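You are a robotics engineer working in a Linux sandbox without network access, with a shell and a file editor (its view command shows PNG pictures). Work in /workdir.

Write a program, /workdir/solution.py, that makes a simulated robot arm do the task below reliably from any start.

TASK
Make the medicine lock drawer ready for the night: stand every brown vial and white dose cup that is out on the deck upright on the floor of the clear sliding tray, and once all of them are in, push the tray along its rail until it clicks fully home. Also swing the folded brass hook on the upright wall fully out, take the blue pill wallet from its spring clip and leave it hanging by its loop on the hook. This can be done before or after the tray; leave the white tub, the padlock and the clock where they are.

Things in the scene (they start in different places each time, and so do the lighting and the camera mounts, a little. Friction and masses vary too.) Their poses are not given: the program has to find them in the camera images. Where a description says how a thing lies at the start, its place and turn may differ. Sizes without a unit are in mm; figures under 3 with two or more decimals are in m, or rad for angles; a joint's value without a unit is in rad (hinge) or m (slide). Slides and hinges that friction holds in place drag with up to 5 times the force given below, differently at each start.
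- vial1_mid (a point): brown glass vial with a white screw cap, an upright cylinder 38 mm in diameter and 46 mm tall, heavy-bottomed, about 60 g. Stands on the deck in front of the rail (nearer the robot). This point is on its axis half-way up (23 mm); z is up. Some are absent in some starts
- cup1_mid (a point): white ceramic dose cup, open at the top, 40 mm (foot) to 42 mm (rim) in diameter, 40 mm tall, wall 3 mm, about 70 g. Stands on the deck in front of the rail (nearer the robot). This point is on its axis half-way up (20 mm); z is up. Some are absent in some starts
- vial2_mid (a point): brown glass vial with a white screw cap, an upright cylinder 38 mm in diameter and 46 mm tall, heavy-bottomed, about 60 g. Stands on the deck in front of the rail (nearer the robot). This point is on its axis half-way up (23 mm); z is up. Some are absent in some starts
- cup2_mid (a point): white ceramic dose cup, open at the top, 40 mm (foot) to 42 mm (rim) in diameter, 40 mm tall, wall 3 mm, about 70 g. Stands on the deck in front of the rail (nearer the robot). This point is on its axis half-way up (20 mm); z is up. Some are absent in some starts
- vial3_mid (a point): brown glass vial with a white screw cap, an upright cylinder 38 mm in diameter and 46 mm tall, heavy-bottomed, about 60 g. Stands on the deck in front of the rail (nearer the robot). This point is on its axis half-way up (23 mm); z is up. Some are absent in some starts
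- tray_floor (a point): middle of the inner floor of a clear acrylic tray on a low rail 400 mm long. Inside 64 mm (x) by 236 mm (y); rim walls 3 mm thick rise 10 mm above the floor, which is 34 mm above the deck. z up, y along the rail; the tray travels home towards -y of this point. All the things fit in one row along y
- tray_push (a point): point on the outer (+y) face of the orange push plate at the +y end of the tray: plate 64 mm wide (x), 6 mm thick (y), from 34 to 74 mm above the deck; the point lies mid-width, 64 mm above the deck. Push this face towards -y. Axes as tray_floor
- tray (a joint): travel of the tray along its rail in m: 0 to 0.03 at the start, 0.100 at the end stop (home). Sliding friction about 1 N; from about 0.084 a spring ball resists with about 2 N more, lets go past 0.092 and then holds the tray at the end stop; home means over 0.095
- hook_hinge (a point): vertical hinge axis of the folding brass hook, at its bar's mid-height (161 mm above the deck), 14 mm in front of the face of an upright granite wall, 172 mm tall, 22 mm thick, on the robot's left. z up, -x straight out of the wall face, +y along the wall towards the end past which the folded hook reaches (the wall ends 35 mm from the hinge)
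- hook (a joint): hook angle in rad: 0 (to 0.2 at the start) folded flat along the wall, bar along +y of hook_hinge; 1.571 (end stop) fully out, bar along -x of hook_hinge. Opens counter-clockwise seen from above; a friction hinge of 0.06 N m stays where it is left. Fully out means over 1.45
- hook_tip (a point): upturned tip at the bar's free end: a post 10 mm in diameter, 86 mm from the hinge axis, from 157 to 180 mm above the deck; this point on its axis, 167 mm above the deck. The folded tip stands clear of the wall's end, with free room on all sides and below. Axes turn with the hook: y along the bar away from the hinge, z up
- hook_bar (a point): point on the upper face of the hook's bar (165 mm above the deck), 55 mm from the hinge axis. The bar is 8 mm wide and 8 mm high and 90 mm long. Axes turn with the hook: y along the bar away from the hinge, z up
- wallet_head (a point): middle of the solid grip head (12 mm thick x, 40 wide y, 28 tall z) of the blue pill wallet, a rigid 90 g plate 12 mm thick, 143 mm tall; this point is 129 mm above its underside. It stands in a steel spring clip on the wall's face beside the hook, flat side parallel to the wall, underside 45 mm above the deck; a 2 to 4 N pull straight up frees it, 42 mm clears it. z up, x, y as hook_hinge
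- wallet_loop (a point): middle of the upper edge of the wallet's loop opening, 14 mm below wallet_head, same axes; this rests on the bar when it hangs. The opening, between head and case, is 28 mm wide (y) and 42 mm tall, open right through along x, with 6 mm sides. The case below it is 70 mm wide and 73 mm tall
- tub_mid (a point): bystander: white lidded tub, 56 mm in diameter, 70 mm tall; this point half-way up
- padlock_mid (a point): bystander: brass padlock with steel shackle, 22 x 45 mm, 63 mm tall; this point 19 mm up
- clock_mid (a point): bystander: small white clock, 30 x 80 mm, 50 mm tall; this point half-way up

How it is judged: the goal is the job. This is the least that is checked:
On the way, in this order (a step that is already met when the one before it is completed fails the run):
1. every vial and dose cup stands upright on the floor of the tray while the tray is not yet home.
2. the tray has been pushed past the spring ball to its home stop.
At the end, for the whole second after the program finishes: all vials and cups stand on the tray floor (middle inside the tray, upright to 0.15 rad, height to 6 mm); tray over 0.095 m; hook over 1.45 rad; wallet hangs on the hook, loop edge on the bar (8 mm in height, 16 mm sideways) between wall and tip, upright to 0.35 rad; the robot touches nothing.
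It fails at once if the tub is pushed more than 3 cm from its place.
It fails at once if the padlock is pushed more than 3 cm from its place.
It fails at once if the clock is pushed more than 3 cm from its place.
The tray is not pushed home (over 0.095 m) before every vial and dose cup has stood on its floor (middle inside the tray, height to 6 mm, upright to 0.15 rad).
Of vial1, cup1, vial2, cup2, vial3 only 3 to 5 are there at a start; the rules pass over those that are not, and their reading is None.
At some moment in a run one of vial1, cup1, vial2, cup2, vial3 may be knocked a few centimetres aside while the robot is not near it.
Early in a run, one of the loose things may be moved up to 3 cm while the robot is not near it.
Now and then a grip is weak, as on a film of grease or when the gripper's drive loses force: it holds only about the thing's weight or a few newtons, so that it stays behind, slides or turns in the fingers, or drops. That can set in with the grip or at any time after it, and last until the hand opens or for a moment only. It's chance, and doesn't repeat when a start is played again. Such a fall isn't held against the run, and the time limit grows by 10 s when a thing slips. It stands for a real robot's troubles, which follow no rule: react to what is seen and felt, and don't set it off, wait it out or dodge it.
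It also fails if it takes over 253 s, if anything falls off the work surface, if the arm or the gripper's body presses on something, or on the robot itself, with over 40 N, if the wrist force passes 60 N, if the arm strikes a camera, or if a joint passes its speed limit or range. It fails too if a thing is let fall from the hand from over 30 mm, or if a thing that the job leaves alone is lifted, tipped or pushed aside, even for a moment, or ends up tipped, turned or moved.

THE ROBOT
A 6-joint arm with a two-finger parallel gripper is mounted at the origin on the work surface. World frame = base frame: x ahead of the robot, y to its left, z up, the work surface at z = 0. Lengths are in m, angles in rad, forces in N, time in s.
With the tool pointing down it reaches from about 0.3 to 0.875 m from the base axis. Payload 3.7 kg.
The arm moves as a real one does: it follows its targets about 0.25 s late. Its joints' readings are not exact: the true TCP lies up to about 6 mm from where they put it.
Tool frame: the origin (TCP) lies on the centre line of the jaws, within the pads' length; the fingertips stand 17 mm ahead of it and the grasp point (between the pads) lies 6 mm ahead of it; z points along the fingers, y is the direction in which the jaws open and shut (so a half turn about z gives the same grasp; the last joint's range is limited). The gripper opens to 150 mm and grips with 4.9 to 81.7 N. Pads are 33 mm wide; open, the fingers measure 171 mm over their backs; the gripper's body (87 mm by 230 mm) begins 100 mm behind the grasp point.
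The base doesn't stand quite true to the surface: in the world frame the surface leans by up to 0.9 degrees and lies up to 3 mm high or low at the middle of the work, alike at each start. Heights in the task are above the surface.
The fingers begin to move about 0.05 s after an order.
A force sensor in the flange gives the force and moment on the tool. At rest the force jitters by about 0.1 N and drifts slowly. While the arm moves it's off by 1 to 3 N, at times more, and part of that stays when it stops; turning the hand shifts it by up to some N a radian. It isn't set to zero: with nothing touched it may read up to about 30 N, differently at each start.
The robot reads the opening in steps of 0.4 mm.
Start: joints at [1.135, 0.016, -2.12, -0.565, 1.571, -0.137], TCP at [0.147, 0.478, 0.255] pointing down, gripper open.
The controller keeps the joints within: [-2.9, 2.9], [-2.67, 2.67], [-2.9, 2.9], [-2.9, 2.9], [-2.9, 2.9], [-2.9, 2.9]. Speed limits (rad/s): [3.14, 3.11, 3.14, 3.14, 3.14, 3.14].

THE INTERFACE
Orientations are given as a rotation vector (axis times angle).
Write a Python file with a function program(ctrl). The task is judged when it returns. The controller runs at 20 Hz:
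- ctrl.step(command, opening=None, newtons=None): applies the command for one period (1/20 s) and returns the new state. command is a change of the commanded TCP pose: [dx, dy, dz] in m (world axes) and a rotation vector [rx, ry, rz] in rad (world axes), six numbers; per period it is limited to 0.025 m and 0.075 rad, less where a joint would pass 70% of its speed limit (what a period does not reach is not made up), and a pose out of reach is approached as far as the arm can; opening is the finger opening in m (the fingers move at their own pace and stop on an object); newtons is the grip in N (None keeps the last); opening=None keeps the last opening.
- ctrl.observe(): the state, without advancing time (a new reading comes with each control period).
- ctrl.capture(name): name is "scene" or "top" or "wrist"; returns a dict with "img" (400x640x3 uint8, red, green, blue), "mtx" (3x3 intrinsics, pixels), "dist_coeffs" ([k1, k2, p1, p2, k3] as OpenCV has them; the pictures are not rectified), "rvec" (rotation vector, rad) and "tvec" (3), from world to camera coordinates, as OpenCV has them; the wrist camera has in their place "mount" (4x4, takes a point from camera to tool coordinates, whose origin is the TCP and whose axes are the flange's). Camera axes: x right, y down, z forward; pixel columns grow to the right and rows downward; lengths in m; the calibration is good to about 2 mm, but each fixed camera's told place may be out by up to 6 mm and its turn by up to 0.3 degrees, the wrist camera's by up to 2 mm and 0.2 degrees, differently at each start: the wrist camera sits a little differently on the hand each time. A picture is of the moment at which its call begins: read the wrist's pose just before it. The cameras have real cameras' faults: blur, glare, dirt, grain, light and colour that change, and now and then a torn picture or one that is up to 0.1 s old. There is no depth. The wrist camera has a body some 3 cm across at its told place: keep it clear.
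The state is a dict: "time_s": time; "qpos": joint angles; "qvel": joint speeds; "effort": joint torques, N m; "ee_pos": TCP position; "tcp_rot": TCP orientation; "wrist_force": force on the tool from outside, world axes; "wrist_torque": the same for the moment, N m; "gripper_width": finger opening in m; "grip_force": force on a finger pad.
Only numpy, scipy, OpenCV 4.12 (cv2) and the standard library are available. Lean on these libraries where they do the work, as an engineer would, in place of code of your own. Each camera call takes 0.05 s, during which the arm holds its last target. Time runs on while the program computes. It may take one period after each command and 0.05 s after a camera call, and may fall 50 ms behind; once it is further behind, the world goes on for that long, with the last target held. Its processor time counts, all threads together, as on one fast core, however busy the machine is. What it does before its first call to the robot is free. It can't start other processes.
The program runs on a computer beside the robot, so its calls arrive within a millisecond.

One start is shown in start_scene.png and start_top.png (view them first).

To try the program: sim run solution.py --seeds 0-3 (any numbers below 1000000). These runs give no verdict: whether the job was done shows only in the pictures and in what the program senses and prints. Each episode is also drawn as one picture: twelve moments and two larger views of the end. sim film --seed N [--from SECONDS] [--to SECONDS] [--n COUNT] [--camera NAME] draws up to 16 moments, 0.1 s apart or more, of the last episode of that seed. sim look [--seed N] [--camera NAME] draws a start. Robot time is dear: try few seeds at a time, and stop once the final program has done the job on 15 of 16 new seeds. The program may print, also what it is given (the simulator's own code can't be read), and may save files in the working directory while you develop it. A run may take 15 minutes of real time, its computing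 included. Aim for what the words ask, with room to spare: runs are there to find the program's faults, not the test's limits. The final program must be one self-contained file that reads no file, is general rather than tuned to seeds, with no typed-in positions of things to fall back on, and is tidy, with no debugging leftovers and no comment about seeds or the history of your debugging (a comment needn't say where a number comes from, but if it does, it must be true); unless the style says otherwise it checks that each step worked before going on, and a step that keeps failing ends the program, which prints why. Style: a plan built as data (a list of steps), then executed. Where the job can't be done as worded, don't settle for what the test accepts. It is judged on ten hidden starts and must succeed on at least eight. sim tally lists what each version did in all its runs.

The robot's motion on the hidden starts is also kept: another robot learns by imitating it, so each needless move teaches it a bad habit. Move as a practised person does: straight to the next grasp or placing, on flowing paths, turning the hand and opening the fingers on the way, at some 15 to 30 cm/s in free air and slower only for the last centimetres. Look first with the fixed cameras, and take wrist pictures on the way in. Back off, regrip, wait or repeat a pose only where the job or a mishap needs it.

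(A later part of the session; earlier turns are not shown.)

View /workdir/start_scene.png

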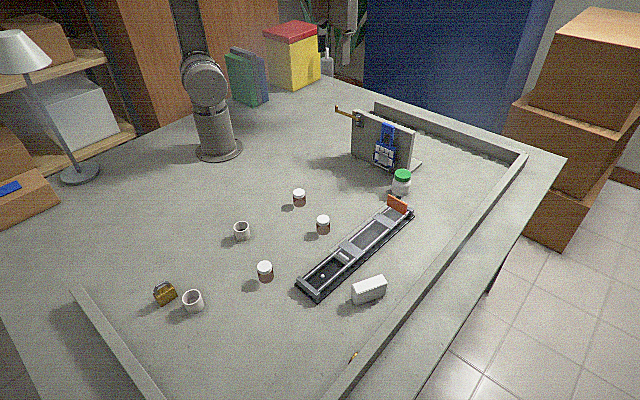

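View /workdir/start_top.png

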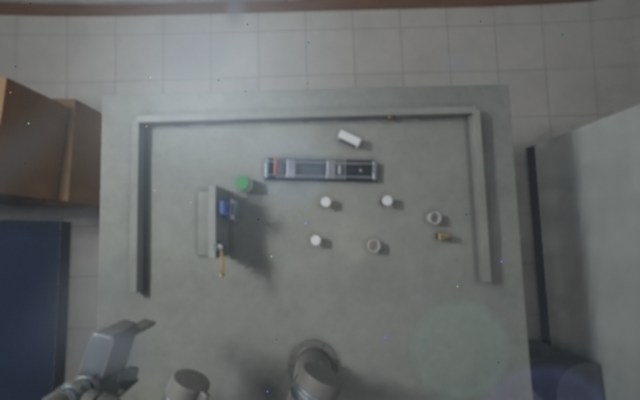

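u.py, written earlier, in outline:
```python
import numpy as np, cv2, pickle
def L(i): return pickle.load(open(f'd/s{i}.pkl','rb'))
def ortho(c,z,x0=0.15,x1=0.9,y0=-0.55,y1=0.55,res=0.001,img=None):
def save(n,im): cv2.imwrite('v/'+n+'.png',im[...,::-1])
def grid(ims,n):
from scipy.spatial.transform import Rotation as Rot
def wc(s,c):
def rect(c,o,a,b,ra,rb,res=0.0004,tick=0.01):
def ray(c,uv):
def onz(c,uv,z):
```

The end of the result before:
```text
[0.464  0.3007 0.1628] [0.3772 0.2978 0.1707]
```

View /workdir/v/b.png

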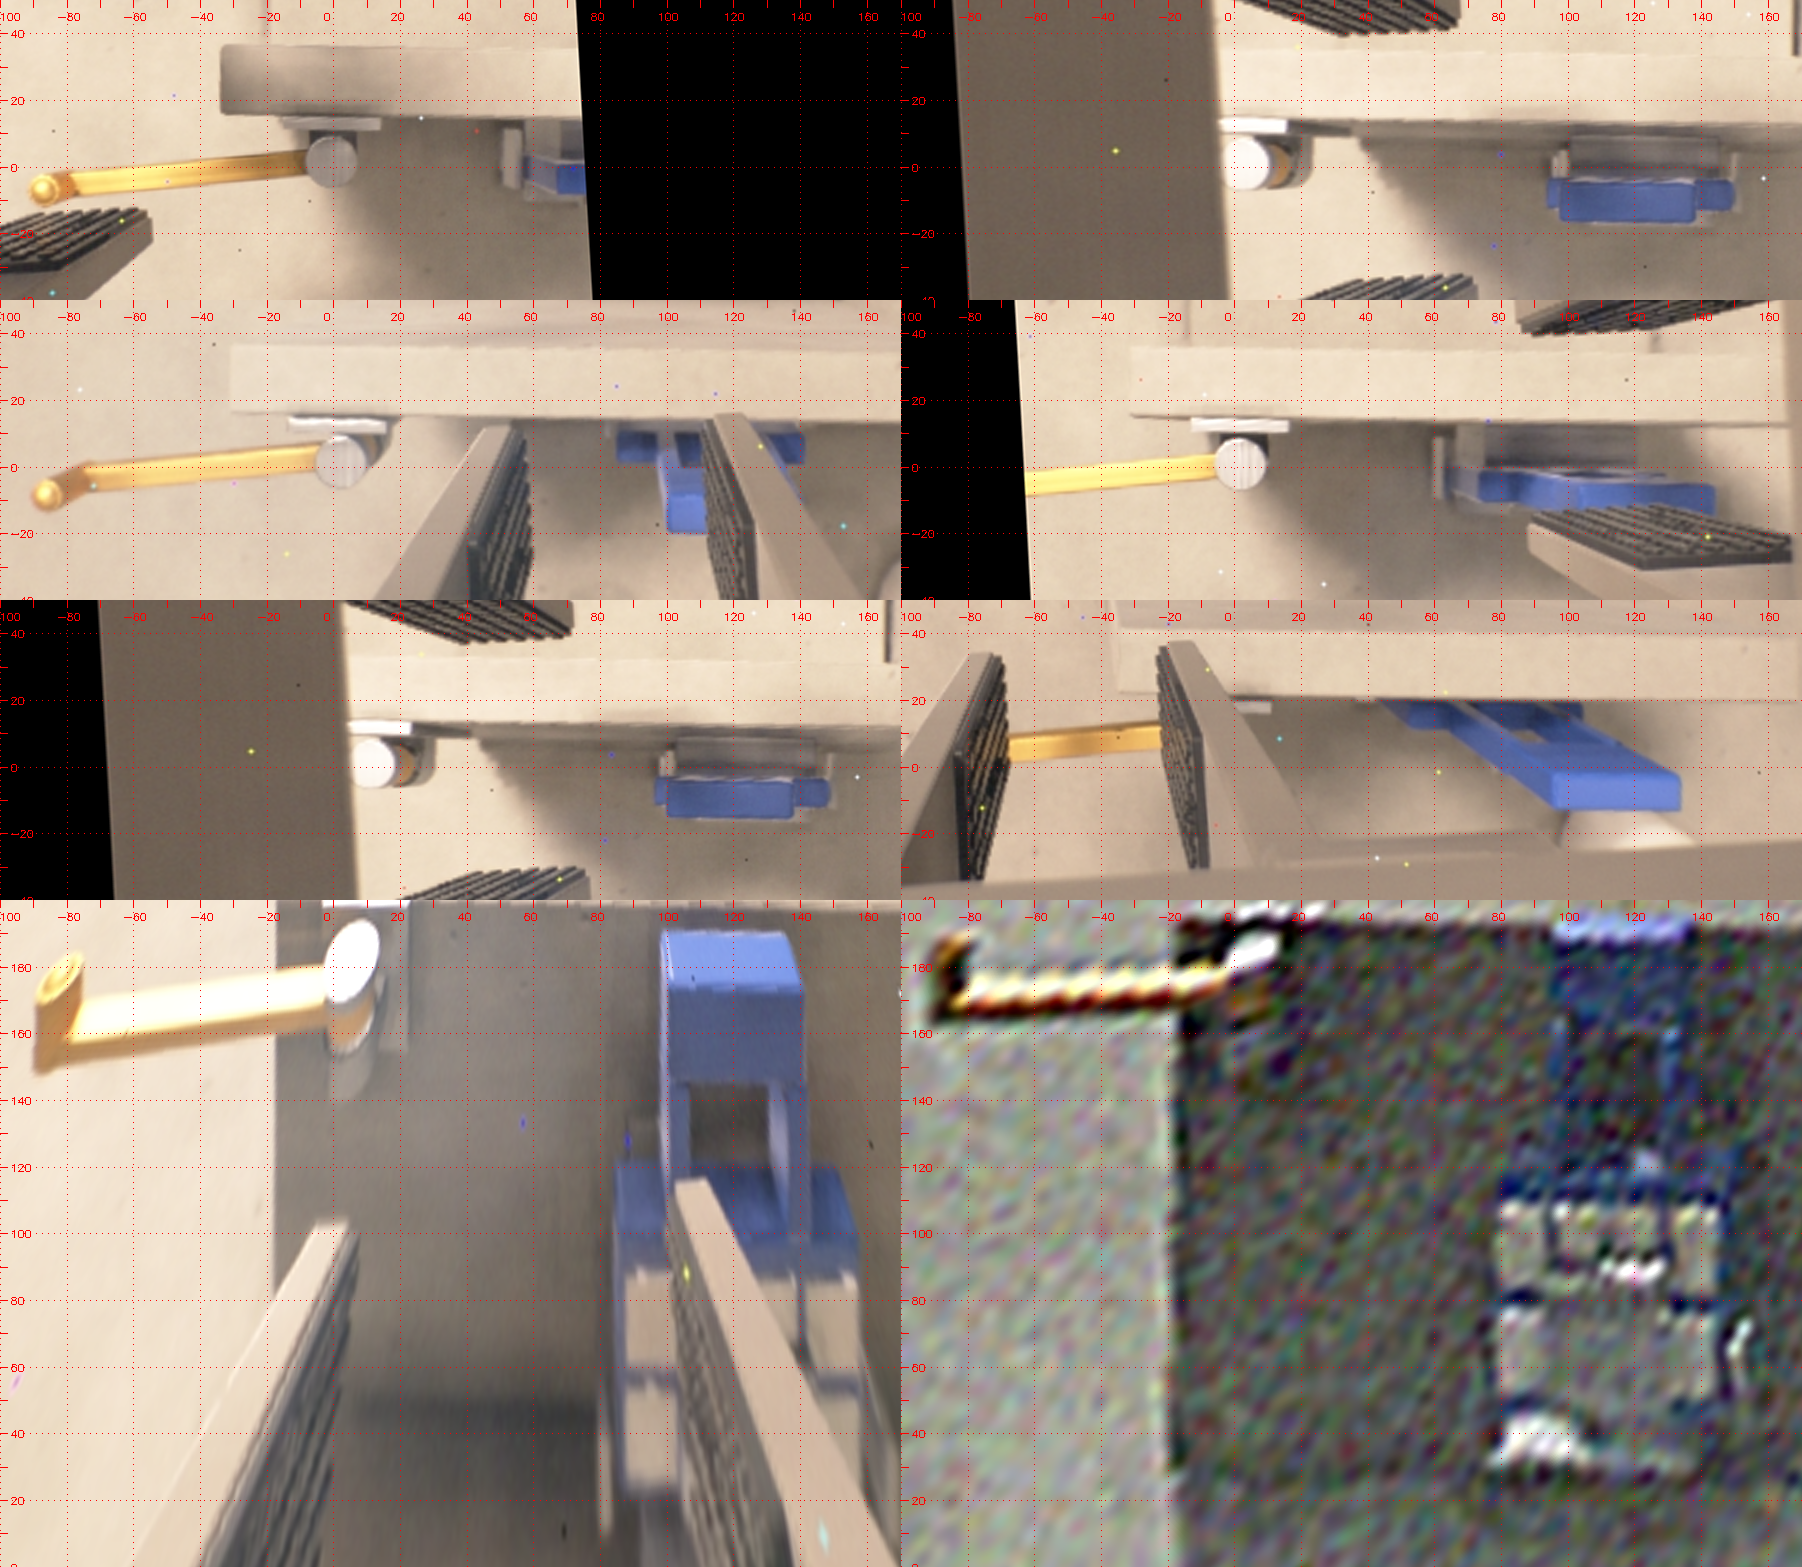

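```bash
cd /workdir; cat > t1.py <<'E'
from u import *
import time
res=0.002
def field(im,sig):
    g=cv2.GaussianBlur(np.log(im.astype(np.float32)+20).mean(2),(0,0),sig)
    gx=cv2.Sobel(g,-1,1,0)/8; gy=cv2.Sobel(g,-1,0,1)/8
    m=np.hypot(gx,gy); e=2.5*np.median(m)
    n=np.sqrt(m*m+e*e); return gx/n,gy/n
def ringk(r):
    n=int(r/res)+3; y,x=np.mgrid[-n:n+1,-n:n+1]; d=np.hypot(x,y)+1e-9
    w=np.exp(-0.5*((d-r/res)/0.6)**2); w/=w.sum(); return (w*x/d).astype(np.float32),(w*y/d).astype(np.float32)
def ring(f,r):
    kx,ky=ringk(r); return -(cv2.filter2D(f[0],-1,kx)+cv2.filter2D(f[1],-1,ky))
rows=[]
for i in range(12):
    d=L(i); S={}
    ims=[]
    for cam in ('top','scene'):
        img=np.median([c['img'] for c in d[cam]],0).astype(np.uint8)
        ov=ortho(d[cam][0],0.046,0.25,0.8,-0.5,0.3,res,img); oc=ortho(d[cam][0],0.04,0.25,0.8,-0.5,0.3,res,img)
        fv=field(ov,1.0); fc=field(oc,1.0)
        S[cam]=(ring(fv,0.019),(ring(fc,0.022)-ring(fc,0.0155))/2)
        ims.append(ov)
    k=np.ones((7,7),np.uint8)
    T=[(S['top'][j]+cv2.dilate(S['scene'][j],k))/2 for j in (0,1)]
    M=np.maximum(*T); pk=np.argwhere((M==cv2.dilate(M,np.ones((19,19),np.uint8)))&(M>0.3))
    pk=sorted(pk,key=lambda p:-M[tuple(p)])[:8]
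    print(i,' | '.join('%s %.2f(%.2f %.2f) %d,%d'%('vc'[j],M[r,c],S['top'][j][r,c],2*M[r,c]-S['top'][j][r,c],800-2*r,300-2*c) for r,c in pk for j in [int(T[1][r,c]>T[0][r,c])]))
    rows.append(ims[1])
save('a',cv2.resize(grid(rows,4),None,fx=1.2,fy=1.2))
E
python3 t1.py
```

View /workdir/v/a.png

```text
0 v 0.94(0.96 0.92) 456,92 | v 0.93(0.98 0.88) 458,-306 | v 0.92(0.97 0.88) 476,-166 | c 0.78(0.76 0.80) 534,158 | c 0.76(0.65 0.87) 550,-222 | v 0.61(0.71 0.50) 704,26 | v 0.57(0.73 0.40) 604,286 | v 0.54(0.68 0.40) 712,-112
1 v 0.92(0.91 0.93) 526,-210 | v 0.86(0.97 0.76) 370,-266 | v 0.72(0.78 0.66) 502,84 | v 0.60(0.73 0.47) 788,-124 | c 0.60(0.34 0.86) 554,-276 | v 0.57(0.68 0.46) 788,-82 | v 0.57(0.87 0.26) 540,-48 | v 0.46(0.71 0.20) 718,-66
2 v 0.94(0.98 0.91) 556,4 | v 0.93(0.98 0.89) 440,-226 | v 0.92(0.97 0.87) 586,-88 | c 0.88(0.83 0.92) 456,80 | c 0.88(0.86 0.89) 542,-228 | v 0.57(0.73 0.42) 778,-168 | v 0.55(0.62 0.49) 614,284 | v 0.55(0.72 0.38) 694,-244
3 v 0.95(0.99 0.91) 546,-374 | v 0.93(0.99 0.86) 412,-234 | v 0.92(0.99 0.85) 562,22 | c 0.86(0.82 0.91) 472,-172 | c 0.85(0.83 0.87) 490,10 | v 0.63(0.78 0.49) 768,-100 | v 0.60(0.77 0.43) 776,-52 | v 0.49(0.58 0.40) 668,-126
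4 v 0.96(0.99 0.93) 400,-306 | v 0.94(0.99 0.90) 520,-34 | c 0.82(0.79 0.86) 442,-60 | c 0.81(0.73 0.89) 520,-112 | v 0.48(0.54 0.42) 712,-20 | v 0.48(0.55 0.41) 714,-156 | v 0.45(0.58 0.32) 682,-18 | v 0.45(0.55 0.35) 680,-152
5 v 0.93(0.99 0.87) 484,146 | c 0.81(0.74 0.87) 510,-150 | c 0.77(0.70 0.83) 484,12 | v 0.71(0.78 0.63) 778,-256 | v 0.69(0.76 0.62) 786,-204 | v 0.56(0.76 0.36) 704,-82 | v 0.53(0.71 0.35) 706,-218 | v 0.43(0.37 0.49) 720,160
6 v 0.93(0.97 0.88) 490,-52 | v 0.92(0.96 0.88) 482,84 | v 0.92(0.97 0.87) 530,38 | c 0.80(0.71 0.90) 578,-220 | c 0.73(0.63 0.84) 416,-152 | v 0.61(0.76 0.47) 776,-148 | v 0.61(0.71 0.52) 786,-106 | v 0.54(0.61 0.47) 548,252
7 v 0.96(0.99 0.92) 490,-42 | v 0.94(0.99 0.88) 434,-86 | c 0.90(0.92 0.89) 430,-366 | c 0.87(0.83 0.91) 498,-186 | v 0.55(0.73 0.37) 786,-76 | v 0.53(0.73 0.32) 604,-228 | v 0.50(0.67 0.32) 630,-230 | v 0.49(0.67 0.31) 612,-94
8 v 0.93(0.98 0.87) 418,-242 | v 0.88(0.91 0.85) 476,-2 | c 0.80(0.78 0.82) 452,-318 | v 0.63(0.76 0.50) 600,246 | v 0.62(0.78 0.45) 736,-214 | v 0.61(0.80 0.43) 734,-164 | v 0.55(0.75 0.35) 560,-88 | v 0.51(0.53 0.48) 542,-350
9 v 0.94(0.95 0.93) 500,-270 | v 0.92(0.93 0.92) 474,80 | v 0.92(0.94 0.90) 490,-144 | v 0.59(0.70 0.48) 732,10 | v 0.58(0.66 0.50) 716,-128 | v 0.53(0.61 0.45) 700,8 | v 0.53(0.67 0.38) 682,-124 | c 0.50(0.20 0.81) 682,206
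10 v 0.95(0.99 0.91) 542,-328 | v 0.94(0.99 0.89) 518,-18 | v 0.94(0.99 0.89) 380,-212 | c 0.68(0.54 0.83) 442,-72 | v 0.64(0.73 0.55) 786,-84 | v 0.64(0.77 0.50) 760,-128 | v 0.60(0.68 0.51) 668,-182 | v 0.56(0.68 0.44) 654,-46
11 v 0.94(0.96 0.92) 546,78 | c 0.78(0.63 0.93) 510,-216 | v 0.68(0.76 0.60) 766,-60 | v 0.65(0.35 0.94) 350,-240 | v 0.59(0.71 0.47) 786,-102 | v 0.53(0.69 0.36) 746,150 | v 0.47(0.64 0.29) 684,96 | v 0.47(0.43 0.51) 654,-84
```

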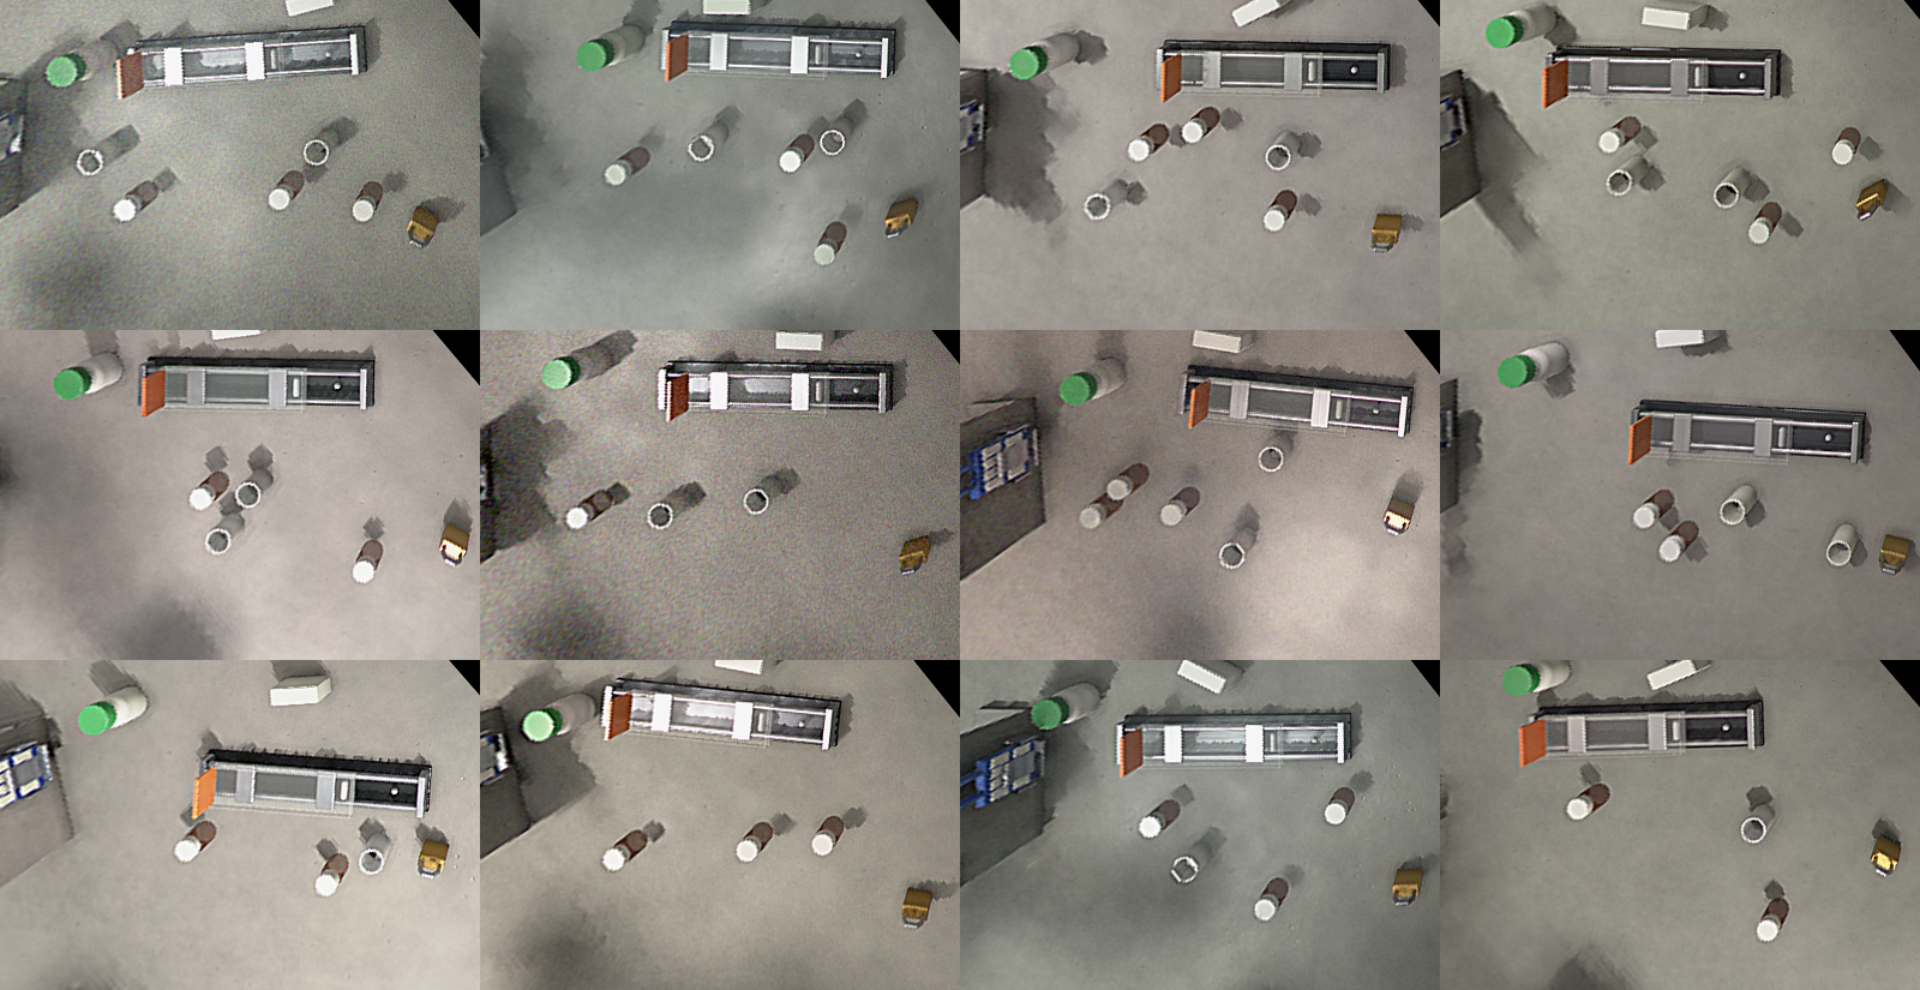

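```bash
cd /workdir; cat > vis.py <<'E'
import itertools
from dataclasses import dataclass, field

import cv2
import numpy as np
from scipy.optimize import least_squares
from scipy.spatial.transform import Rotation

cv2.setNumThreads(1)
MM = 0.001
UP = np.array([0.0, 0.0, 1.0])

BRIGHT, WARM, ANY = 0, 1, 2
LOG = np.log(np.arange(256, dtype=np.float32) + 20)


def turned(yaw):
    c, s = np.cos(yaw), np.sin(yaw)
    return np.array([[c, -s, 0], [s, c, 0], [0, 0, 1.0]])


def local(pose, x=0.0, y=0.0, z=0.0):
    """World point of (x, y, z) in the frame pose = (x, y, z, yaw)."""
    return pose[:3] + turned(pose[3]) @ (x, y, z)


def line(a, b, normal, cue, count):
    """Edge samples (point, tangent, inward normal, cue) from a to b, given in mm."""
    a, b = np.array(a, float), np.array(b, float)
    points = a + (np.arange(count)[:, None] + 0.5) / count * (b - a)
    rest = np.r_[(b - a) / np.linalg.norm(b - a), normal, cue]
    return np.c_[points * MM, np.tile(rest, (count, 1))]


def rectangle(x, y, z, cue, nx, ny, sign=1):
    return np.vstack([line((x[0], y[0], z), (x[1], y[0], z), (0, sign, 0), cue, nx),
                      line((x[0], y[1], z), (x[1], y[1], z), (0, -sign, 0), cue, nx),
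                      line((x[0], y[0], z), (x[0], y[1], z), (sign, 0, 0), cue, ny),
                      line((x[1], y[0], z), (x[1], y[1], z), (-sign, 0, 0), cue, ny)])


def circle(centre, radius, cue, count, sign=1):
    a = np.arange(count) * 2 * np.pi / count
    out = np.c_[np.cos(a), np.sin(a), 0 * a]
    return np.c_[(centre + radius * out) * MM, np.cross(UP, out), -sign * out, np.full(count, cue)]


class View:
    def __init__(self, shot, state=None, holding=False):
        self.mtx = shot["mtx"]
        self.img = cv2.undistort(shot["img"], self.mtx, shot["dist_coeffs"])
        self.free = np.ones(self.img.shape[:2], np.float32)
        self.speed = 0.0
        if state is None:
            rot, shift = cv2.Rodrigues(shot["rvec"])[0], shot["tvec"]
        else:
            hand = Rotation.from_rotvec(state["tcp_rot"]).as_matrix()
            rot = (hand @ shot["mount"][:3, :3]).T
            shift = -rot @ (state["ee_pos"] + hand @ shot["mount"][:3, 3])
        self.camera = self.mtx @ np.c_[rot, shift]
        self.eye = -rot.T @ shift
        if state is not None:
            self.img = cv2.medianBlur(self.img, 3)
            self.free[300:] = 0
            half = state["gripper_width"] / 2
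            for side in (-1, 1):
                corners = [(x, side * (half + y), z) for x in (-0.018, 0.018)
                           for y, z in ((-0.002, 0.019), (0.009, 0.019), (-0.002, -0.09), (0.022, -0.09))]
                self.hide(state["ee_pos"] + np.array(corners) @ hand.T)
        log = cv2.LUT(self.img, LOG)
        planes = cv2.GaussianBlur(cv2.transform(log, np.float32([[1 / 3, 1 / 3, 1 / 3], [1, 0, -1]])), (0, 0), 0.9)
        self.planes = planes
        gx, gy = cv2.Sobel(planes, -1, 1, 0), cv2.Sobel(planes, -1, 0, 1)
        size = gx * gx + gy * gy
        floor = np.maximum(9 * np.median(size[:300:6, ::6].reshape(-1, 2), axis=0), 0.12 ** 2)
        scale = cv2.pow(size + floor, -0.5)
        self.edges = cv2.merge([gx * scale, gy * scale])

    def hide(self, points):
        cv2.fillConvexPoly(self.free, cv2.convexHull(self.project(points).astype(np.int32)), 0)

    def project(self, points):
        h = points.reshape(-1, 3) @ self.camera[:, :3].T + self.camera[:, 3]
        return (h[:, :2] / np.maximum(h[:, 2:], 0.01)).astype(np.float32).reshape(*points.shape[:-1], 2)

    def score(self, shape, poses):
        """Mean edge support of the shape at each pose."""
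        scores = np.empty(len(poses))
        for yaw in np.unique(poses[:, 3]):
            rows = poses[:, 3] == yaw
            points, along, inward = (shape[:, i:i + 3] @ turned(yaw).T for i in (0, 3, 6))
            middle = points + poses[rows, :3].mean(axis=0)
            at = self.project(middle)
            tangent = self.project(middle + MM * along) - at
            normal = tangent[:, ::-1] * np.float32([1, -1]) / (np.linalg.norm(tangent, axis=1, keepdims=True) + 1e-9)
            normal *= np.sign(np.sum(normal * (self.project(middle + MM * inward) - at), axis=1, keepdims=True))
            pixels = self.project(points + poses[rows, None, :3])
            g = cv2.remap(self.edges, pixels, None, cv2.INTER_LINEAR)
            free = cv2.remap(self.free, pixels, None, cv2.INTER_NEAREST)
            bright, warm = (g[..., i] * normal[:, 0] + g[..., i + 2] * normal[:, 1] for i in (0, 1))
            cue = shape[:, 9]
            support = np.where(cue == BRIGHT, bright, np.where(cue == WARM, warm, np.maximum(abs(bright), abs(warm))))
            scores[rows] = (support * free).sum(axis=1) / np.maximum(free.sum(axis=1), 0.6 * len(shape))
        return scores


def fit(views, shape, guess, span, step, rounds=3):
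    """Best pose within guess +- span, by ever finer grids; returns it and its score."""
    best, span, step = np.array(guess, float), np.array(span, float), np.array(step, float)
    for _ in range(rounds):
        counts = np.round(span / step).astype(int)
        axes = [b + np.arange(-n, n + 1) * s for b, n, s in zip(best, counts, step)]
        poses = np.stack(np.meshgrid(*axes), axis=-1).reshape(-1, 4)
        scores = np.mean([view.score(shape, poses) for view in views], axis=0)
        best = poses[np.argmax(scores)]
        span, step = np.minimum(span, step * 0.8), step * 0.4
    return best, scores.max()


VIAL = circle((0, 0, 0), 18.5, BRIGHT, 40)
CUP = np.vstack([circle((0, 0, 0), 21.3, BRIGHT, 28), circle((0, 0, 0), 17.5, BRIGHT, 28, -1)])
BLOCKS = np.vstack([rectangle((-31, 31), (y - 15, y + 15), -4, BRIGHT, 12, 4) for y in (-70, 70)])
PLATE = np.vstack([rectangle((-32, 32), (118, 124), 40, WARM, 10, 3)])
RODS = np.vstack([line((x + 3 * s, a, -12), (x + 3 * s, b, -12), (-s, 0, 0), BRIGHT, n)
                  for x in (-24, 24) for s in (-1, 1) for a, b, n in ((-50, 50, 6), (-200, -125, 5))])
TRAY = np.vstack([BLOCKS, PLATE, RODS])
WALL_TOP = rectangle((14, 36), (-165, 35), 11, ANY, 4, 22)
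HINGE_CAP = circle((0, 0, 10), 7.5, ANY, 16)
HEAD = rectangle((-6, 6), (-20, 20), 0, WARM, 5, 12, -1)
BAR = np.vstack([line((4 * s, 12, 2), (4 * s, 80, 2), (-s, 0, 0), WARM, 14) for s in (-1, 1)]
                + [circle((0, 86, 14), 5, WARM, 12)])
E
cat > t2.py <<'E'
from u import *
from vis import *
import time
def draw(v,shape,pose,im,k=1,col=(255,0,0)):
    for p in v.project(shape[:,:3]@turned(pose[3]).T+pose[:3]): cv2.circle(im,tuple(int(x) for x in np.round((p+0.5)*k-0.5)),1,col,-1)
log,pics=pickle.load(open('d/ex0.pkl','rb'))
l2,p2=pickle.load(open('d/ex0a.pkl','rb'))
W=[(t,s,c) for t,s,c in p2[:4]+pics if t in('st','mv')]
items=[('vial',VIAL,[0.456,0.092,0.044,0],[.02,.02,0,0]),('cup',CUP,[0.534,0.158,0.038,0],[.02,.02,0,0]),('tray',TRAY,[0.695,-0.05,0.034,0.06],[.012,.012,0,.04]),
('wall',np.vstack([WALL_TOP,HINGE_CAP]),[0.464,0.301,0.153,1.51],[.01,.01,0,.04]),('bar',BAR,[0.464,0.301,0.153,1.6],[.01,.01,0,.1]),('head',HEAD,[0.582,0.286,0.18,1.51],[.01,.01,0,.06])]
ims=[]
for t,s,c in W:
    t0=time.process_time(); v=View(c,s); o='%s %5.2f %s %2.0fms '%(t,s['time_s'],s['ee_pos'],(time.process_time()-t0)*1e3)
    im=cv2.resize((v.img*(0.7+0.3*v.free[...,None])).astype(np.uint8),None,fx=1.5,fy=1.5)
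    for n,sh,g,sp in items:
        t0=time.process_time();p,sc=fit([v],sh,g,sp,[.002,.002,1,.02],4)
        if sc>0.35: o+='|%s %.1f %.1f %.3f s%.2f %.0fms'%(n,p[0]*1e3,p[1]*1e3,p[3],sc,(time.process_time()-t0)*1e3); draw(v,sh,p,im,1.5)
    print(o)
    if t=='st': ims.append(im[:465])
save('a',grid([ims[i] for i in (2,3,4,5,6,9,11,12)],2))
E
python3 t2.py
```

View /workdir/v/a.png

```text
st  2.40 [0.38   0.3406 0.3006] 201ms |wall 463.9 299.6 1.511 s0.88 10ms|bar 462.0 303.4 1.649 s0.76 11ms|head 582.0 284.0 1.532 s0.91 8ms
st  3.70 [0.4202 0.3306 0.2311] 98ms |wall 474.8 299.4 1.508 s0.85 9ms|bar 474.3 300.6 1.610 s0.82 10ms|head 582.3 283.7 1.508 s0.92 8ms
st  5.30 [0.5499 0.3106 0.2507] 43ms |wall 463.7 300.2 1.500 s0.76 9ms|bar 459.7 300.7 1.635 s0.93 10ms|head 582.4 282.1 1.426 s0.46 8ms
st  8.75 [0.5503 0.3103 0.2506] 27ms |vial 460.6 89.5 0.000 s0.93 3ms|cup 534.1 152.7 0.000 s0.89 3ms|tray 694.7 -48.2 0.064 s0.37 18ms|wall 465.5 301.6 1.493 s0.84 17ms|bar 467.7 300.8 1.608 s0.97 18ms|head 583.2 283.7 1.561 s0.79 14ms
st  2.90 [0.3601 0.3106 0.2606] 18ms |vial 457.9 91.0 0.000 s0.96 6ms|cup 532.2 154.0 0.000 s0.91 6ms|wall 464.0 302.2 1.506 s0.84 16ms|bar 461.1 302.0 1.612 s0.95 18ms
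st  4.20 [0.4001 0.3255 0.2161] 34ms |vial 458.1 89.1 0.000 s0.92 4ms|cup 531.8 153.6 0.000 s0.84 3ms|wall 462.7 301.5 1.508 s0.88 10ms|bar 466.8 302.9 1.637 s0.96 10ms
st  5.90 [0.5299 0.3005 0.2307] 40ms |vial 459.1 89.1 0.000 s0.89 3ms|cup 533.0 153.1 0.000 s0.84 3ms|tray 693.9 -46.7 0.092 s0.59 17ms|wall 462.9 301.5 1.502 s0.75 9ms|head 579.8 284.4 1.534 s0.85 8ms
st  9.70 [0.5201 0.2205 0.2006] 11ms |wall 463.5 300.7 1.502 s0.77 9ms|bar 469.2 296.3 1.615 s0.90 10ms|head 582.5 282.9 1.509 s0.94 8ms
mv 10.15 [0.5195 0.217  0.1999] 25ms |wall 463.4 300.6 1.502 s0.75 9ms|bar 469.3 296.1 1.611 s0.90 10ms|head 582.3 282.7 1.523 s0.94 8ms
mv 10.50 [0.5076 0.1906 0.1916] 39ms |wall 464.3 298.7 1.521 s0.61 9ms|bar 469.2 295.1 1.606 s0.87 10ms|head 582.0 282.0 1.541 s0.90 8ms
mv 10.85 [0.4872 0.1477 0.178 ] 13ms |vial 460.4 87.4 0.000 s0.52 3ms|cup 533.5 150.1 0.000 s0.74 3ms|wall 465.1 288.5 1.544 s0.44 10ms|bar 468.7 294.9 1.617 s0.85 10ms|head 580.6 281.3 1.499 s0.85 8ms
mv 11.20 [0.4685 0.108  0.1659] 12ms |vial 457.3 80.1 0.000 s0.95 3ms|cup 530.6 144.6 0.000 s0.90 3ms|tray 690.4 -53.9 0.076 s0.36 16ms
mv 11.55 [0.4609 0.0917 0.1611] 29ms |vial 458.5 85.5 0.000 s0.93 3ms|cup 532.2 149.7 0.000 s0.95 3ms|tray 693.1 -49.6 0.081 s0.63 17ms
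mv 11.90 [0.4603 0.0905 0.1607] 12ms |vial 458.6 85.3 0.000 s0.94 3ms|cup 532.3 149.9 0.000 s0.95 3ms|tray 693.5 -49.5 0.085 s0.65 16ms
st 12.10 [0.4602 0.0905 0.1607] 15ms |vial 458.5 85.3 0.000 s0.94 3ms|cup 532.3 149.9 0.000 s0.95 3ms|tray 693.5 -49.6 0.095 s0.65 17ms
st 13.45 [0.4605 0.0905 0.0913] 13ms |vial 458.4 85.4 0.000 s0.90 3ms|cup 532.1 149.8 0.000 s0.94 3ms
st 14.95 [0.535  0.1552 0.0907] 12ms |cup 533.3 150.7 0.000 s0.87 3ms
mv 15.40 [0.536  0.1539 0.0907] 34ms |cup 533.2 150.7 0.000 s0.87 3ms
mv 15.75 [0.5497 0.1312 0.1   ] 12ms |cup 535.3 147.0 0.000 s0.89 4ms
mv 16.10 [0.5759 0.0882 0.1173] 13ms |vial 459.4 85.5 0.000 s0.92 3ms|cup 533.6 149.5 0.000 s0.88 3ms
mv 16.45 [0.6091 0.0333 0.1401] 13ms |vial 459.4 84.8 0.000 s0.92 3ms|cup 533.9 148.4 0.000 s0.90 3ms|tray 695.0 -51.2 0.086 s0.51 17ms
mv 16.80 [ 0.6438 -0.0245  0.1639] 13ms |vial 459.8 83.8 0.000 s0.94 3ms|cup 534.1 146.8 0.000 s0.54 3ms|tray 693.4 -52.2 0.070 s0.94 18ms
mv 17.15 [ 0.674  -0.0753  0.1843] 12ms |vial 459.8 84.0 0.000 s0.95 3ms|tray 695.3 -55.7 0.074 s0.91 17ms
mv 17.50 [ 0.6939 -0.109   0.197 ] 13ms |tray 696.3 -58.1 0.067 s0.98 17ms
mv 17.85 [ 0.6996 -0.1186  0.2002] 12ms |tray 693.7 -53.5 0.068 s0.98 17ms
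mv 18.20 [ 0.7001 -0.1193  0.2006] 21ms |tray 693.5 -53.4 0.069 s0.98 18ms
st 18.35 [ 0.7002 -0.1195  0.2006] 12ms |tray 693.5 -53.5 0.069 s0.98 17ms
st 20.25 [0.7003 0.0201 0.1209] 16ms |vial 468.0 86.1 0.000 s0.40 3ms|cup 534.8 147.8 0.000 s0.97 4ms|tray 693.1 -51.2 0.053 s0.89 17ms
st 22.20 [ 0.7003 -0.1492  0.1007] 13ms |tray 693.8 -52.9 0.062 s0.82 18ms
st 23.90 [ 0.6003 -0.0797  0.1404] 13ms |vial 463.7 82.0 0.000 s0.52 3ms|tray 693.8 -53.8 0.075 s0.84 17ms
st 27.55 [ 0.6003 -0.0496  0.1408] 41ms |tray 691.8 -53.5 0.079 s0.83 17ms
```

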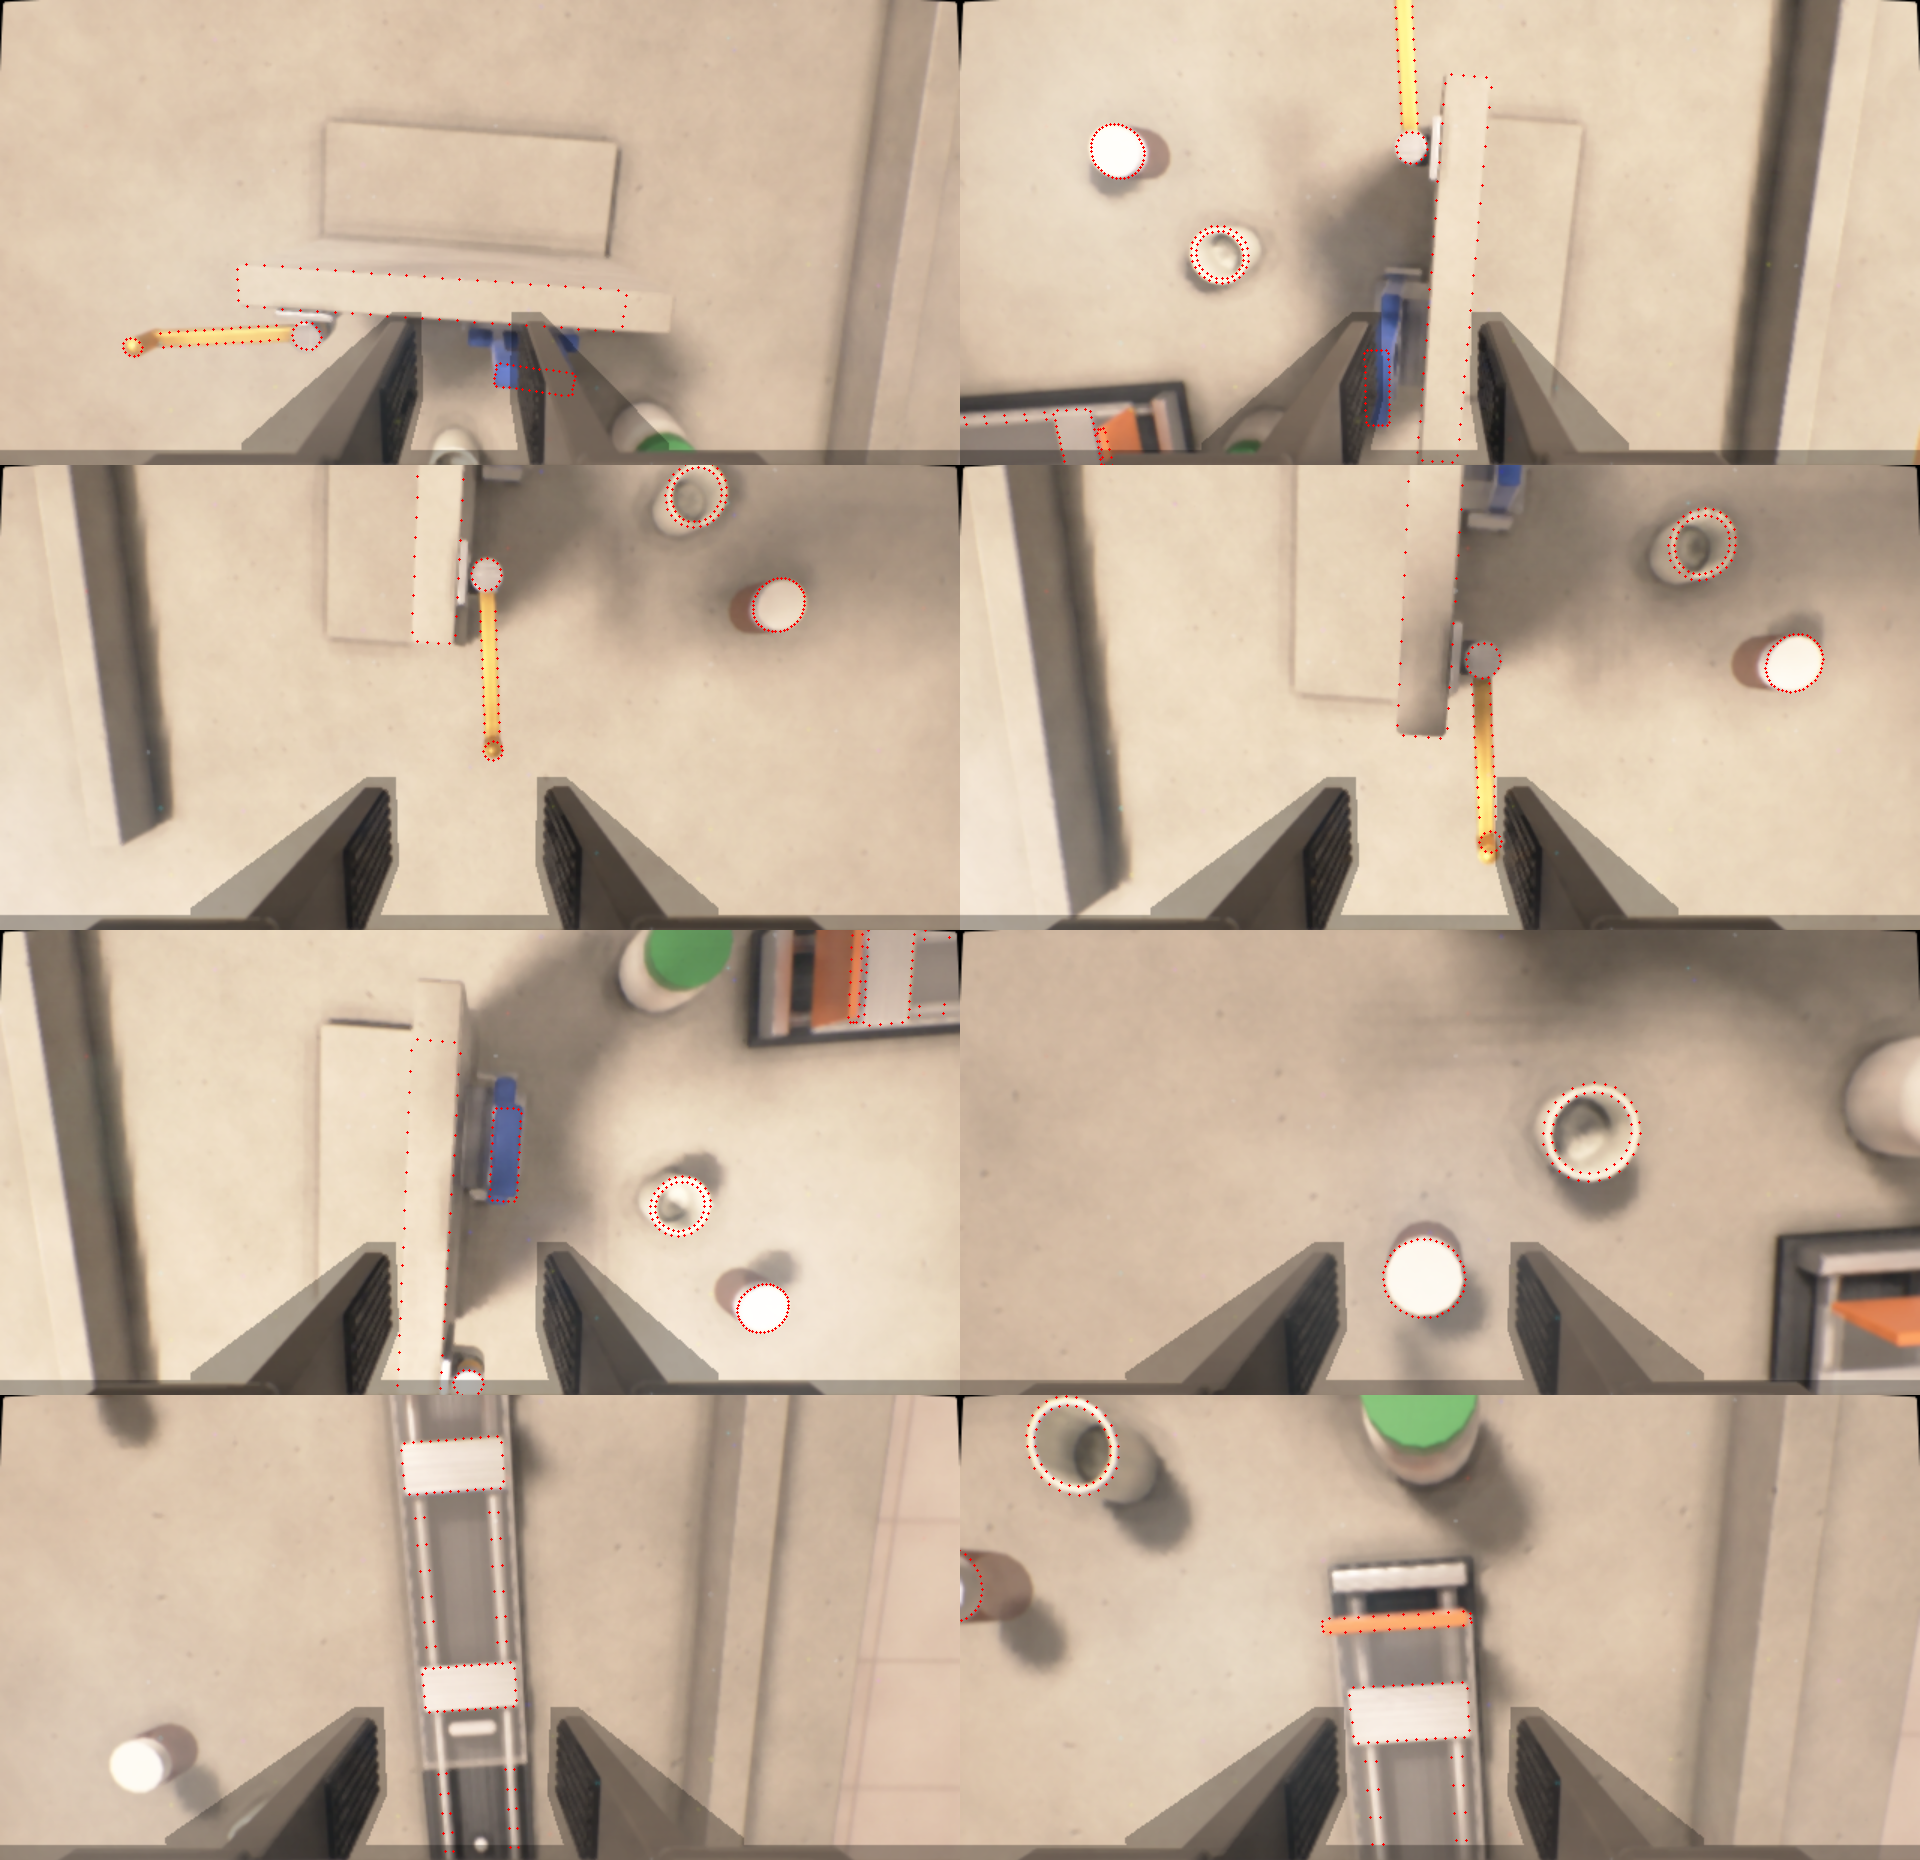

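```bash
cd /workdir; cat > probe3.py <<'E'
import numpy as np, cv2, pickle
from scipy.spatial.transform import Rotation as Rot
def RR(psi,tilt=0): return Rot.from_euler('z',psi)*Rot.from_euler('x',np.pi)*Rot.from_euler('y',tilt)
def program(ctrl):
    np.set_printoptions(precision=4,suppress=True)
    s=ctrl.observe(); P=s['ee_pos'].copy(); R=Rot.from_rotvec(s['tcp_rot']); A=np.array([1.272,0])
    def go(p,psi=1.57,v=0.35,w=0):
        nonlocal P,R,A
        p=np.array(p,float); P0=P.copy(); A1=np.array([psi,0])
        n=int(max(np.linalg.norm(p-P)/v,np.linalg.norm(A1-A)/0.9)*1.5*20)+2
        for i in range(1,n+1+w):
            u=min(1,i/n); u=u*u*(3-2*u)
            p2=P0+u*(p-P0); R2=RR(*(A+u*(A1-A)))
            s=ctrl.step(np.r_[p2-P,(R2*R.inv()).as_rotvec()],opening=0); P,R=p2,R2
        A=A1
    for k,(x,y) in enumerate([(0.28,0.3),(0.33,0.0),(0.3,-0.3),(0.64,-0.45),(0.63,0.13),(0.76,0.33)]):
        go([x,y,0.25 if k==0 else 0.16],psi=1.57 if y>-0.1 else 1.0); go([x,y,0.032],psi=A[0],w=10)
        f0=ctrl.observe()['wrist_force']; out=[]
        for i in range(60):
            s=ctrl.step([0,0,-0.0006,0,0,0]); P=P+[0,0,-0.0006]; f=s['wrist_force']-f0
            out.append((P[2]*1e3,s['ee_pos'][2]*1e3,f[2]))
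            if f[2]>4: break
        print(x,y,'deck z %.1f'%(s['ee_pos'][2]*1e3-17))
        if k==1:
            for i in range(8):
                s=ctrl.step(np.zeros(6)); out.append((P[2]*1e3,s['ee_pos'][2]*1e3,(s['wrist_force']-f0)[2]))
            print(np.array(out)[-14:].round(1).T)
        go([x,y,0.16],psi=A[0])
E
sim run probe3.py --seeds 1-3
```

```text
seed 1: stopped at 2.24 s: the arm or the gripper's body pressed on something with over 40 N (gripper body/arm wrist3 on hook_c1) (2.24 s)
  peaks (forces smoothed over 0.04 s; joint_speed as a share of its limit): {'wrist_N': 42.31, 'joint_speed': 0.54}
seed 2: stopped at 2.11 s: the arm or the gripper's body pressed on something with over 40 N (gripper body/arm wrist3 on hook_c2) (2.11 s)
  peaks (forces smoothed over 0.04 s; joint_speed as a share of its limit): {'wrist_N': 41.87, 'joint_speed': 0.54}
seed 3: stopped at 25.79 s: the force at the wrist passed 60 N (25.79 s)
  peaks (forces smoothed over 0.04 s; joint_speed as a share of its limit): {'wrist_N': 60.41, 'joint_speed': 0.67}
  printed:
    0.28 0.3 deck z -5.2
    0.33 0.0 deck z 6.4
    [[-1.  -1.6 -2.2 -2.8 -3.4 -4.  -4.  -4.  -4.  -4.  -4.  -4.  -4.  -4. ]
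     [26.4 25.8 25.2 24.6 24.  23.4 22.8 22.2 21.6 21.2 20.9 20.7 20.7 20.7]
     [ 0.4  0.4 -0.1  0.4  0.   0.4  0.2  0.1  0.1  0.3  0.5  0.5  0.5  0.5]]
    0.3 -0.3 deck z 2.8
    0.64 -0.45 deck z 4.0
seed 1 drawn, picture: /workdir/pics/film_19_1.png
seed 2 drawn, picture: /workdir/pics/film_19_2.png
seed 3 drawn, picture: /workdir/pics/film_19_3.png
3 run
```

```bash
cd /workdir; cat > kin.py <<'E'
from u import *
from scipy.optimize import least_squares
S=[s for f in ('ex0','ex0a') for s,P,R in pickle.load(open(f'd/{f}.pkl','rb'))[0]][::4]
Q=np.array([s['qpos'] for s in S]);X=np.array([s['ee_pos'] for s in S]);RR=Rot.from_rotvec([s['tcp_rot'] for s in S])
# orientation structure
import itertools
best=[]
for sg in itertools.product((1,-1),repeat=5):
  for ax5 in 'xz':
   for ax6 in 'xyz':
    for ax4 in 'xyz':
     R=Rot.from_euler('z',Q[:,0])*Rot.from_euler('y',sg[0]*Q[:,1]+sg[1]*Q[:,2])*Rot.from_euler(ax4,sg[2]*Q[:,3])*Rot.from_euler(ax5,sg[3]*Q[:,4])*Rot.from_euler(ax6,sg[4]*Q[:,5])
     D=R.inv()*RR; best.append(((D*D[0].inv()).magnitude().mean(),sg,ax4,ax5,ax6,D[0].as_matrix().round(2).tolist()))
best.sort(key=lambda b:b[0]);print(*best[:3],sep='\n')
_,sg,a4,a5,a6,_=best[0]
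R1=Rot.from_euler('z',Q[:,0]);R2=R1*Rot.from_euler('y',sg[0]*Q[:,1]);R3=R2*Rot.from_euler('y',sg[1]*Q[:,2]);R4=R3*Rot.from_euler(a4,sg[2]*Q[:,3]);R5=R4*Rot.from_euler(a5,sg[3]*Q[:,4])
A=np.concatenate([r.as_matrix() for r in (R1,R2,R3,R4,R5)],2).reshape(-1,15)
w=np.linalg.lstsq(A,X.ravel(),rcond=1e-4)[0];print(w.reshape(5,3),np.abs(A@w-X.ravel()).max())
log=pickle.load(open('d/ex0.pkl','rb'))[0]
t=np.round(np.array([s['time_s'] for s,P,R in log])*20).astype(int);C=np.array([P for s,P,R in log]);E=np.array([s['ee_pos'] for s,P,R in log])
Cf=C[np.searchsorted(t,np.arange(t[-1]+1),'right')-1]
ok=t>20
A=np.stack([Cf[t[ok]-k]-Cf[t[ok]] for k in range(1,14)],-1).reshape(-1,13)
w=np.linalg.lstsq(A,(E-C)[ok].ravel(),rcond=1e-5)[0];print(1-w.sum(),w,np.abs(A@w-(E-C)[ok].ravel()).max())
E
python3 kin.py
```

```text
(np.float64(5.20406997635607e-16), (1, -1, 1, 1, -1), 'y', 'z', 'y', [[0.0, -1.0, -0.0], [0.0, 0.0, -1.0], [1.0, 0.0, 0.0]])
(np.float64(0.2501028176584416), (-1, 1, -1, -1, -1), 'y', 'z', 'y', [[-0.0, 1.0, -0.0], [-0.0, -0.0, -1.0], [-1.0, 0.0, 0.0]])
(np.float64(0.42105462260630033), (1, -1, 1, 1, 1), 'y', 'x', 'x', [[-0.0, 0.0, 1.0], [1.0, 0.0, 0.0], [-0.0, 1.0, -0.0]])
[[ 0.      0.0171  0.2746]
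 [ 0.      0.0171  0.4156]
 [ 0.      0.0171  0.3268]
 [-0.      0.0171  0.1063]
 [ 0.     -0.2598  0.1063]] 1.304512053934559e-15
-0.00780886480560361 [ 0.0189  0.0901  0.1991  0.2291  0.2532  0.0098  0.199  -0.0843  0.0527  0.0315 -0.0076 -0.0961  0.1124] 0.0024110337612031733
```

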